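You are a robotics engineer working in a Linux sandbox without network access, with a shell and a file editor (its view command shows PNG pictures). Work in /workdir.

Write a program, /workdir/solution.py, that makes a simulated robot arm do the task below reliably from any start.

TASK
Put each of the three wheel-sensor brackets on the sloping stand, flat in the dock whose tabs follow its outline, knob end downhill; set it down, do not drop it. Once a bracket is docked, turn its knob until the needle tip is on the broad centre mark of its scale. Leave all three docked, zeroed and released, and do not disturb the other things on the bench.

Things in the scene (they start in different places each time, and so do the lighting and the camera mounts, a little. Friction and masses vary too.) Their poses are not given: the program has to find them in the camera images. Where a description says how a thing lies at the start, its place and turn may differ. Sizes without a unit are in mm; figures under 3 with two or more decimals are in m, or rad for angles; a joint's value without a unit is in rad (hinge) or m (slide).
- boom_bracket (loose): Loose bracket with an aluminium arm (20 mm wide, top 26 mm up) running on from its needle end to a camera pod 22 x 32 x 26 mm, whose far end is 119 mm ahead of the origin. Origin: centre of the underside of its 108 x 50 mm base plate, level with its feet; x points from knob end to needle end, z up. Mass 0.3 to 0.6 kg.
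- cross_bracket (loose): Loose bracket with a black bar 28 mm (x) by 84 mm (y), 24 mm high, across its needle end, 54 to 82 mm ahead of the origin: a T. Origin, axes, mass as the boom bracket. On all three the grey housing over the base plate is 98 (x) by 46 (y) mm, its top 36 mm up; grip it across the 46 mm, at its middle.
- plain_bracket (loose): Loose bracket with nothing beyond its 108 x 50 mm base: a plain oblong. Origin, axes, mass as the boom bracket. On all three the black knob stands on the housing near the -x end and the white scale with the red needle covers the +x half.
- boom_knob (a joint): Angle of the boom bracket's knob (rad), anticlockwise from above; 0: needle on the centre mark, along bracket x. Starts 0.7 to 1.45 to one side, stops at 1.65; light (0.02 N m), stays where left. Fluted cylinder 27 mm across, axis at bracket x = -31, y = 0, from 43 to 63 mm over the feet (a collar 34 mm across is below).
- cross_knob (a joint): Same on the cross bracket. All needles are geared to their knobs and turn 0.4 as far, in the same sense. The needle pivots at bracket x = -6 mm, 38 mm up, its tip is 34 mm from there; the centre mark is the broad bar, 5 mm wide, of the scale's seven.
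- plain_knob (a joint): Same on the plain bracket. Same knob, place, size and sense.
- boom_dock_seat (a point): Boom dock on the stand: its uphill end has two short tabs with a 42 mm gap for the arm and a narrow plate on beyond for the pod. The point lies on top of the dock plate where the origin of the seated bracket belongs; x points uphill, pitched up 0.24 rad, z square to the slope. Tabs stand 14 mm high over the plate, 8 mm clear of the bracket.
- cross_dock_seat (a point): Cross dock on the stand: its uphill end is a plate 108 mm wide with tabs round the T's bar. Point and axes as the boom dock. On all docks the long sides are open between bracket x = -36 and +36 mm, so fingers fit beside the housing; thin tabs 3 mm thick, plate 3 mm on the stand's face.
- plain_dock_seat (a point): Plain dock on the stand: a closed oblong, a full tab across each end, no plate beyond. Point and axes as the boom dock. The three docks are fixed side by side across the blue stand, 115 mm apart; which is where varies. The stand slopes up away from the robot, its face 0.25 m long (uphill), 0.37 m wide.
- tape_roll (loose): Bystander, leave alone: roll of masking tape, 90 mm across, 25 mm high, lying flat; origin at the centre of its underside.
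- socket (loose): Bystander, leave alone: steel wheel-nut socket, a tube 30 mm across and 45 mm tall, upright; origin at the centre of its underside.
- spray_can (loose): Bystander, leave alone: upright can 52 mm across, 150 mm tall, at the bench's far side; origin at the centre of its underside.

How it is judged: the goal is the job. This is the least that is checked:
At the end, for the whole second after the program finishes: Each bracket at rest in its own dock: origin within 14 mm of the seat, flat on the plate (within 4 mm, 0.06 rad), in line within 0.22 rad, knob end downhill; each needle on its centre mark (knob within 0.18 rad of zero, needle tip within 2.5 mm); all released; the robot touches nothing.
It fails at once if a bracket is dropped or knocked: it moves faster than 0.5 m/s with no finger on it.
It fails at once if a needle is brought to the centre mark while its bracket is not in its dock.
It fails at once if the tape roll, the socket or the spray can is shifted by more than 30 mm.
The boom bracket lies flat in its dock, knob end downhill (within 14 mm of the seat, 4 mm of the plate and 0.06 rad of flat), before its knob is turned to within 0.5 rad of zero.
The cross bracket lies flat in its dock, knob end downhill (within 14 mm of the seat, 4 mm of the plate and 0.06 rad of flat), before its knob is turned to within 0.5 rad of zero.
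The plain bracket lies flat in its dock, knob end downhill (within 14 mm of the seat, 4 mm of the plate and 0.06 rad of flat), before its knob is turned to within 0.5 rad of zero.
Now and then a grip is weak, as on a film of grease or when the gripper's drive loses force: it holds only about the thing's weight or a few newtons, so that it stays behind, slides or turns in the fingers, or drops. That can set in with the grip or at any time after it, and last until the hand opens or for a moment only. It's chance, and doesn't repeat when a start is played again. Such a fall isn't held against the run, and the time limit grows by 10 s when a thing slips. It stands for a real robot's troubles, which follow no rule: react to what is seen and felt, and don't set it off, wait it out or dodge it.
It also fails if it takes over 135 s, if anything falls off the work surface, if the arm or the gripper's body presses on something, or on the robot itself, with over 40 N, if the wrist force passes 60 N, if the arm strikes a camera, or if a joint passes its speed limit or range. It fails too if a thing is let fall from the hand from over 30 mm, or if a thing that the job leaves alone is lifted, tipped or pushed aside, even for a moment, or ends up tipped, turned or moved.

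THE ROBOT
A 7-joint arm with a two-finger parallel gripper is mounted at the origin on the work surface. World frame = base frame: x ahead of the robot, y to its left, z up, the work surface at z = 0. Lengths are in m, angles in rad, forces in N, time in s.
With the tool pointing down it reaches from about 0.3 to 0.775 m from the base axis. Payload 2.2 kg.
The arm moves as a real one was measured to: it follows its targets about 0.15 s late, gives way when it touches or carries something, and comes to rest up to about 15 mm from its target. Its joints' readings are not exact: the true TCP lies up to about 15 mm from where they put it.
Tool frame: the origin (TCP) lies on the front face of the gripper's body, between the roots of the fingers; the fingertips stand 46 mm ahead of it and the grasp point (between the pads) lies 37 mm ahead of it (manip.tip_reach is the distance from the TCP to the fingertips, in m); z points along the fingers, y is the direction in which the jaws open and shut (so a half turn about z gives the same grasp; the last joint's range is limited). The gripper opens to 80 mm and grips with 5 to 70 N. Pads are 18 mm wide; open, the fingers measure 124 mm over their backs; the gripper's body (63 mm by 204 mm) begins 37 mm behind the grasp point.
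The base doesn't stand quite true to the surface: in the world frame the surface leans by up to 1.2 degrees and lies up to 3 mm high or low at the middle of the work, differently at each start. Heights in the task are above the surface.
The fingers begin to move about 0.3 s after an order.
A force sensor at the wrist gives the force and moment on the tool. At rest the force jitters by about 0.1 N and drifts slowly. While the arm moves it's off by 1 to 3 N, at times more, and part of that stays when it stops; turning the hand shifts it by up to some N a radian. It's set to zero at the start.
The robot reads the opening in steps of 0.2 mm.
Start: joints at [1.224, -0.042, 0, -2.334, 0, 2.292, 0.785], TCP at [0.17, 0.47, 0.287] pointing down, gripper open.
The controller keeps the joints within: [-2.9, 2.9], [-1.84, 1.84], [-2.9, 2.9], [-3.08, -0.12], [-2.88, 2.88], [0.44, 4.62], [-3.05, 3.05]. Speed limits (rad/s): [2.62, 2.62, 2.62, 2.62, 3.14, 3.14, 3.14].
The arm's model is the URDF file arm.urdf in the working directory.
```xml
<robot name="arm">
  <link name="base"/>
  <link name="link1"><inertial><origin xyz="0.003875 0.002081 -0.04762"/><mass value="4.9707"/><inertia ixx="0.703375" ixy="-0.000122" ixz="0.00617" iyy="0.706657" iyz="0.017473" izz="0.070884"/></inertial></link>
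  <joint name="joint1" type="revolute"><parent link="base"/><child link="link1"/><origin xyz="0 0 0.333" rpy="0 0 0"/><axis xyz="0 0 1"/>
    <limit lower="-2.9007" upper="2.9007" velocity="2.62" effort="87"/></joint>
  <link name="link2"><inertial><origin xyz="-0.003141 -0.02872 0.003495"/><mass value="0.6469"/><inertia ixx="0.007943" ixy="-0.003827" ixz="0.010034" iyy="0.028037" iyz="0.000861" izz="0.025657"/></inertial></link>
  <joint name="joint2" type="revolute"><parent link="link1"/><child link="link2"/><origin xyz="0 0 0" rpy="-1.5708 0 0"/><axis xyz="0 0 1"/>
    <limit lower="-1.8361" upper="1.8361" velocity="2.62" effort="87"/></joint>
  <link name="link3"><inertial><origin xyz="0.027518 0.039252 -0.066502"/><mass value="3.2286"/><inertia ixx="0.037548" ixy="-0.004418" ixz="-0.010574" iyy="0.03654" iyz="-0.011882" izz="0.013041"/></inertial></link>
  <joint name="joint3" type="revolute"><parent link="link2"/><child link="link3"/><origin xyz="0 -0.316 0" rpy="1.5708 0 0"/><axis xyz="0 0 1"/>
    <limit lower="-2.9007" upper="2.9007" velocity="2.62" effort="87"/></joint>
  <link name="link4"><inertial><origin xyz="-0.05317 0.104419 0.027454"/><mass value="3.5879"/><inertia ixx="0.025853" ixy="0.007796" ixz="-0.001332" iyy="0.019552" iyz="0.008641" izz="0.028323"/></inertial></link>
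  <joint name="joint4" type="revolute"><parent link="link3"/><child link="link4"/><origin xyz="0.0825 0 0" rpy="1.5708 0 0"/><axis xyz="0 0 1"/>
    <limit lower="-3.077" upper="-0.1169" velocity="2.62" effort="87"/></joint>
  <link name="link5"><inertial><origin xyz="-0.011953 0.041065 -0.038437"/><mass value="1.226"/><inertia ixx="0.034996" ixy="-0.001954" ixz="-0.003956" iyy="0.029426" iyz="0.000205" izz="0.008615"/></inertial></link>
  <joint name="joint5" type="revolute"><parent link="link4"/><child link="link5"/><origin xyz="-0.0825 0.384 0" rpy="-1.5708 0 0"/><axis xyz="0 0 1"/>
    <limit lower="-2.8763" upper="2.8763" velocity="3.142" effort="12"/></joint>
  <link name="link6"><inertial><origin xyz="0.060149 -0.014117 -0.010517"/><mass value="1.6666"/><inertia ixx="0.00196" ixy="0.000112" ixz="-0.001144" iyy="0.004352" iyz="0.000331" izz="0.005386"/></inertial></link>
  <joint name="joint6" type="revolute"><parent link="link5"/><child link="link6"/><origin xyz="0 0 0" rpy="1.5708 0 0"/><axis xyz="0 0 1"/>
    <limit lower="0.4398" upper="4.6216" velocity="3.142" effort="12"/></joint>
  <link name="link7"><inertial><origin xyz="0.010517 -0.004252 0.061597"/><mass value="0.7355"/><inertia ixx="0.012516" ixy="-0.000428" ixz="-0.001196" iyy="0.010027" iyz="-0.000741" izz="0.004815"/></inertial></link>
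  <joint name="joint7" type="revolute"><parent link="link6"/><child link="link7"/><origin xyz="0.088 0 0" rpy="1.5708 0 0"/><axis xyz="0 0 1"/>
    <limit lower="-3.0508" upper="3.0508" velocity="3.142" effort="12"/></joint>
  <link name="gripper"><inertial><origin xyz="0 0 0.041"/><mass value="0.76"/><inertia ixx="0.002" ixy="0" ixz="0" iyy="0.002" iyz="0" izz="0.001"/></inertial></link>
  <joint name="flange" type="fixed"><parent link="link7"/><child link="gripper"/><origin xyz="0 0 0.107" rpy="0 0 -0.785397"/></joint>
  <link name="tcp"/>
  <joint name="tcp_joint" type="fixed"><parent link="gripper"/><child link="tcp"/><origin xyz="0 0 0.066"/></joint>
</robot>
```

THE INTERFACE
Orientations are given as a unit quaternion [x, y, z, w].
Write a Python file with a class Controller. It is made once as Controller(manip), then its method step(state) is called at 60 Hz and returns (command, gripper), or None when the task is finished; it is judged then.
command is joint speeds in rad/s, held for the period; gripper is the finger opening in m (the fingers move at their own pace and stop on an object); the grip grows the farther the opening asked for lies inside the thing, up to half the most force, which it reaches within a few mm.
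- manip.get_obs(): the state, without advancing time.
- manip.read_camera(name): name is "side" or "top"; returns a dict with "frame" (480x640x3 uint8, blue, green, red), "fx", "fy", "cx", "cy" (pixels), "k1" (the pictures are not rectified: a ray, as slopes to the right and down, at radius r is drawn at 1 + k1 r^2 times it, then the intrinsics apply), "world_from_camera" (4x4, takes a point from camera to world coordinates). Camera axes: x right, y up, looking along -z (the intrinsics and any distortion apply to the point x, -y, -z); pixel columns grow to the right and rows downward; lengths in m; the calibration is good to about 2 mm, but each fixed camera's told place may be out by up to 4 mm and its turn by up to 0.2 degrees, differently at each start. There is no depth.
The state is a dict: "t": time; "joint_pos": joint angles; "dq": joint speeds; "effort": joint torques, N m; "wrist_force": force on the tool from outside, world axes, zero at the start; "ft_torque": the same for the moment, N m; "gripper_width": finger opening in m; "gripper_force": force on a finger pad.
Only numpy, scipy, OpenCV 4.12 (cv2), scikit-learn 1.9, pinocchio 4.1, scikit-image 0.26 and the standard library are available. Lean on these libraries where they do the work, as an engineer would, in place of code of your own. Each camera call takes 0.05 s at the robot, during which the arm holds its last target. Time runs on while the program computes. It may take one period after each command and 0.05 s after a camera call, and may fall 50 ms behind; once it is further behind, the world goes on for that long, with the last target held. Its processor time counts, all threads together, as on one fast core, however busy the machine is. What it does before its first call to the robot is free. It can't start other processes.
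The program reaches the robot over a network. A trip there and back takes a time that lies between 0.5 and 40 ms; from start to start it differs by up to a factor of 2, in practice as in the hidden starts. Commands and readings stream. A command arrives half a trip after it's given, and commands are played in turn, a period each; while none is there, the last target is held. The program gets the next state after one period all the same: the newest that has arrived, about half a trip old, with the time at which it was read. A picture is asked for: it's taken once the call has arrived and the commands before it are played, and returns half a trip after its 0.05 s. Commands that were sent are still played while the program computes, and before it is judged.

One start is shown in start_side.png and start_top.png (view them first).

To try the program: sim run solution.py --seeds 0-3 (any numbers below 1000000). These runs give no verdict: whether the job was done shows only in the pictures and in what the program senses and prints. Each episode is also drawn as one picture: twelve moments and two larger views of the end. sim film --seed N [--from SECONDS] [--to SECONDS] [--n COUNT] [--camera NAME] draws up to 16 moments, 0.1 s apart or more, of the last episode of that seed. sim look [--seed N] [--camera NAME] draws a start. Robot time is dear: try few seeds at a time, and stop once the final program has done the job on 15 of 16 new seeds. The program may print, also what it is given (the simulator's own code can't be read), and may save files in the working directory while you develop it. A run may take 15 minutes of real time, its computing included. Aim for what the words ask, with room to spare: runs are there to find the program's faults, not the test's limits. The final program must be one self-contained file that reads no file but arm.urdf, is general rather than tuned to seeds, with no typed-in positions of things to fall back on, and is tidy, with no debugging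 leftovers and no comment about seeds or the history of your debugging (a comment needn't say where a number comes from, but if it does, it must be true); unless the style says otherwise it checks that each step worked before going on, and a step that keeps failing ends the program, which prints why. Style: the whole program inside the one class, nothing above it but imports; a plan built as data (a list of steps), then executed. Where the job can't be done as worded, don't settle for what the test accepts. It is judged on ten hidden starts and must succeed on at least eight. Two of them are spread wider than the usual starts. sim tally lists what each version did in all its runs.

View /workdir/start_side.png

View /workdir/start_top.png

```bash
cd /workdir; ls -la; sim --help; sim run --help; sim look --help; sim film --help; nproc; python -V
```

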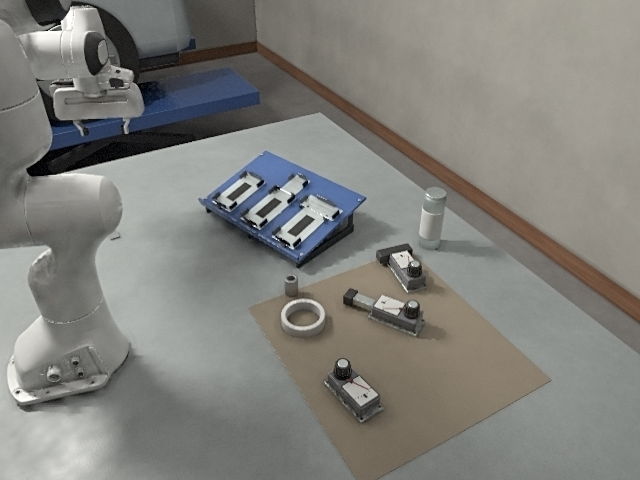

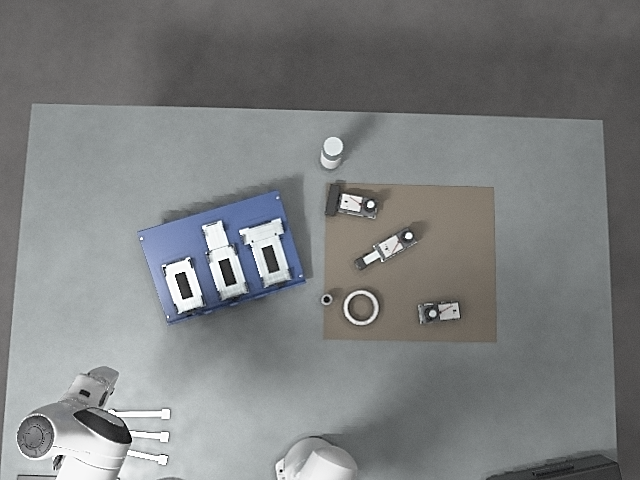

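```text
total 800
drwxr-xr-x  3 agent agent   4096 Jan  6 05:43 .
drwxr-xr-x 23 root  root    4096 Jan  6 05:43 ..
-rw-r--r--  1 agent agent   3567 Jan  1  1970 arm.urdf
drwxr-xr-x  2 agent agent   4096 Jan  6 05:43 pics
-rw-r--r--  1 agent agent 390915 Jan  1  1970 start_side.png
-rw-r--r--  1 agent agent 407458 Jan  1  1970 start_top.png
usage: sim [-h] {run,look,film,tally} ...

positional arguments:
  {run,look,film,tally}

options:
  -h, --help            show this help message and exit
usage: sim run [-h] [--seeds SEEDS] [--film] program

positional arguments:
  program

options:
  -h, --help     show this help message and exit
  --seeds SEEDS
  --film
usage: sim look [-h] [--seed SEED] [--camera CAMERA]

options:
  -h, --help       show this help message and exit
  --seed SEED
  --camera CAMERA
usage: sim film [-h] [--seed SEED] [--from START] [--to STOP] [--n N]
                [--camera CAMERA]

options:
  -h, --help       show this help message and exit
  --seed SEED
  --from START
  --to STOP
  --n N
  --camera CAMERA
4
Python 3.13.15
```

```bash
cd /workdir; mkdir -p dev data; cat > dev/cap.py <<'E'
import numpy as np, pickle, time, os
class Controller:
    def __init__(s, m):
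        s.m=m
        print([a for a in dir(m) if not a.startswith('_')], m.tip_reach)
    def step(s, st):
        d={n:[s.m.read_camera(n) for _ in range(3)] for n in ('top','side')}
        print(st)
        for n in d: print(n,{k:v for k,v in d[n][0].items() if k!='frame'})
        k=len(os.listdir('/workdir/data'))
        pickle.dump(d,open('/workdir/data/cap_%d.pkl'%time.time_ns(),'wb'))
        return None
E
time sim run dev/cap.py --seeds 0-1; ls data pics; sim tally
```

```text
seed 0: ran (1.61 s)
  peaks (forces smoothed over 0.04 s; joint_speed as a share of its limit): {'wrist_N': 0.06, 'joint_speed': 0.0}
  printed:
    ['IKError', 'get_obs', 'read_camera', 'tip_reach'] 0.0462
    {'t': 0.0, 'joint_pos': array([ 1.22387503e+00, -3.83498834e-02,  1.47958692e-04, -2.33389545e+00,
           -4.22811573e-06,  2.29249665e+00,  7.85447291e-01]), 'dq': array([-8.00277500e-04,  3.49194971e-05, -2.96726548e-04,  2.15328706e-04,
            6.16582632e-04,  1.02883499e-03,  2.53210000e-04]), 'effort': array([ -0.13717252, -27.8014876 ,  -0.13083706,  20.99240371,
             0.45963368,   2.36312174,  -0.08950457]), 'wrist_force': array([0., 0., 0.]), 'ft_torque': array([-0.00162221, -0.0010493 , -0.00244006]), 'gripper_force': 0.0, 'gripper_width': 0.08058499999999999}
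    top {'fx': 555.7956957301686, 'fy': 555.7956957301686, 'cx': 312.9943815837754, 'cy': 237.26976286821, 'k1': -0.0350814153985913, 'world_from_camera': array([[-5.90926156e-03,  9.91016908e-01, -1.33606020e-01,
             3.80446068e-01],
           [-9.99935107e-01, -7.15734132e-03, -8.86313492e-03,
             1.33017374e-04],
           [-9.73978045e-03,  1.33544975e-01,  9.90994892e-01,
             1.45993041e+00],
           [ 0.00000000e+00,  0.00000000e+00,  0.00000000e+00,
             1.00000000e+00]])}
    side {'fx': 538.1316171994108, 'fy': 538.1316171994108, 'cx': 326.59281230761314, 'cy': 234.21995178189465, 'k1': -0.0706547659229768, 'world_from_camera': array([[ 0.85483135,  0.30773306, -0.41780823,  0.06266647],
           [-0.51890247,  0.50988667, -0.68611647, -0.82291486],
           [ 0.00189413,  0.8033156 ,  0.59555056,  0.79149965],
           [ 0.        ,  0.        ,  0.        ,  1.        ]])}
seed 1: ran (1.61 s)
  peaks (forces smoothed over 0.04 s; joint_speed as a share of its limit): {'wrist_N': 0.05, 'joint_speed': 0.0}
  printed:
    ['IKError', 'get_obs', 'read_camera', 'tip_reach'] 0.0462
    {'t': 0.0, 'joint_pos': array([ 1.22391650e+00, -3.82961235e-02,  1.09947620e-04, -2.33391871e+00,
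            4.16178755e-06,  2.29258137e+00,  7.85387371e-01]), 'dq': array([-0.00067583,  0.00036517,  0.00069844,  0.00105621,  0.00053446,
            0.00056763,  0.00029118]), 'effort': array([ -0.45390512, -27.40062692,  -0.44175319,  21.21191615,
             0.49495627,   2.40497479,  -0.09010675]), 'wrist_force': array([0., 0., 0.]), 'ft_torque': array([ 0.00240787, -0.0055091 ,  0.00162992]), 'gripper_force': 0.0, 'gripper_width': 0.08058499999999999}
    top {'fx': 555.7956957301686, 'fy': 555.7956957301686, 'cx': 312.9943815837754, 'cy': 237.26976286821, 'k1': -0.0350814153985913, 'world_from_camera': array([[-2.01095039e-02,  9.92020494e-01, -1.24462632e-01,
             3.89453597e-01],
           [-9.99796472e-01, -2.01546923e-02,  8.96199064e-04,
             2.78274645e-02],
           [-1.61945820e-03,  1.24455322e-01,  9.92223891e-01,
             1.48294463e+00],
           [ 0.00000000e+00,  0.00000000e+00,  0.00000000e+00,
             1.00000000e+00]])}
    side {'fx': 538.1316171994108, 'fy': 538.1316171994108, 'cx': 326.59281230761314, 'cy': 234.21995178189465, 'k1': -0.0706547659229768, 'world_from_camera': array([[ 0.8431383 ,  0.35591049, -0.40304531,  0.07543399],
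           [-0.53656386,  0.50827877, -0.6736111 , -0.79862125],
           [-0.03488589,  0.78420687,  0.61951801,  0.82114681],
           [ 0.        ,  0.        ,  0.        ,  1.        ]])}
2 run
data:
cap_1799214251580394213.pkl
cap_1799214251650745363.pkl

pics:
version 1, dev/cap.py: 2 runs, on seeds 0-1; peak wrist force 0 N, highest fall 0 mm, largest shift of a thing to be left alone 0 mm
The program as it stands hasn't run.

real	0m4.502s
user	0m0.026s
sys	0m0.004s
```

```bash
cd /workdir; sed -i '/print/d; s/for n in d: *$//' dev/cap.py; sim run dev/cap.py --seeds 2-23 >/dev/null; ls data pics; i=0; for f in $(ls data/cap_* | sort); do mv $f data/s$i.pkl; i=$((i+1)); done
cat > dev/v.py <<'E'
import pickle,cv2,numpy as np
for cam in ('top','side'):
    ims=[pickle.load(open(f'data/s{i}.pkl','rb'))[cam][0]['frame'] for i in range(12)]
    cv2.imwrite(f'pics/m_{cam}.png',np.vstack([np.hstack(ims[r*3:r*3+3]) for r in range(4)]))
d=pickle.load(open('data/s0.pkl','rb'))
cv2.imwrite('pics/z_top.png',cv2.resize(d['top'][0]['frame'][130:350,120:520],None,fx=4,fy=4,interpolation=cv2.INTER_CUBIC))
cv2.imwrite('pics/z_side.png',cv2.resize(d['side'][0]['frame'][130:440,170:500],None,fx=4,fy=4,interpolation=cv2.INTER_CUBIC))
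a=[x['frame'].astype(float) for x in d['top']];print((a[0]-a[1]).std())
E
python dev/v.py
```

View /workdir/pics/m_top.png

View /workdir/pics/m_side.png

View /workdir/pics/z_top.png

View /workdir/pics/z_side.png

```text
data:
cap_1799214251580394213.pkl
cap_1799214251650745363.pkl
cap_1799214273966024135.pkl
cap_1799214274309584838.pkl
cap_1799214274390945078.pkl
cap_1799214274584257635.pkl
cap_1799214278996448754.pkl
cap_1799214279211110126.pkl
cap_1799214279283004045.pkl
cap_1799214279438147230.pkl
cap_1799214283944475905.pkl
cap_1799214284034742187.pkl
cap_1799214284063368562.pkl
cap_1799214284203271400.pkl
cap_1799214288297592627.pkl
cap_1799214288323887654.pkl
cap_1799214288562605940.pkl
cap_1799214288919455861.pkl
cap_1799214292686095810.pkl
cap_1799214292695956795.pkl
cap_1799214292822900574.pkl
cap_1799214293875481387.pkl
cap_1799214296659087206.pkl
cap_1799214296751275576.pkl

pics:
3.084069957161733
```

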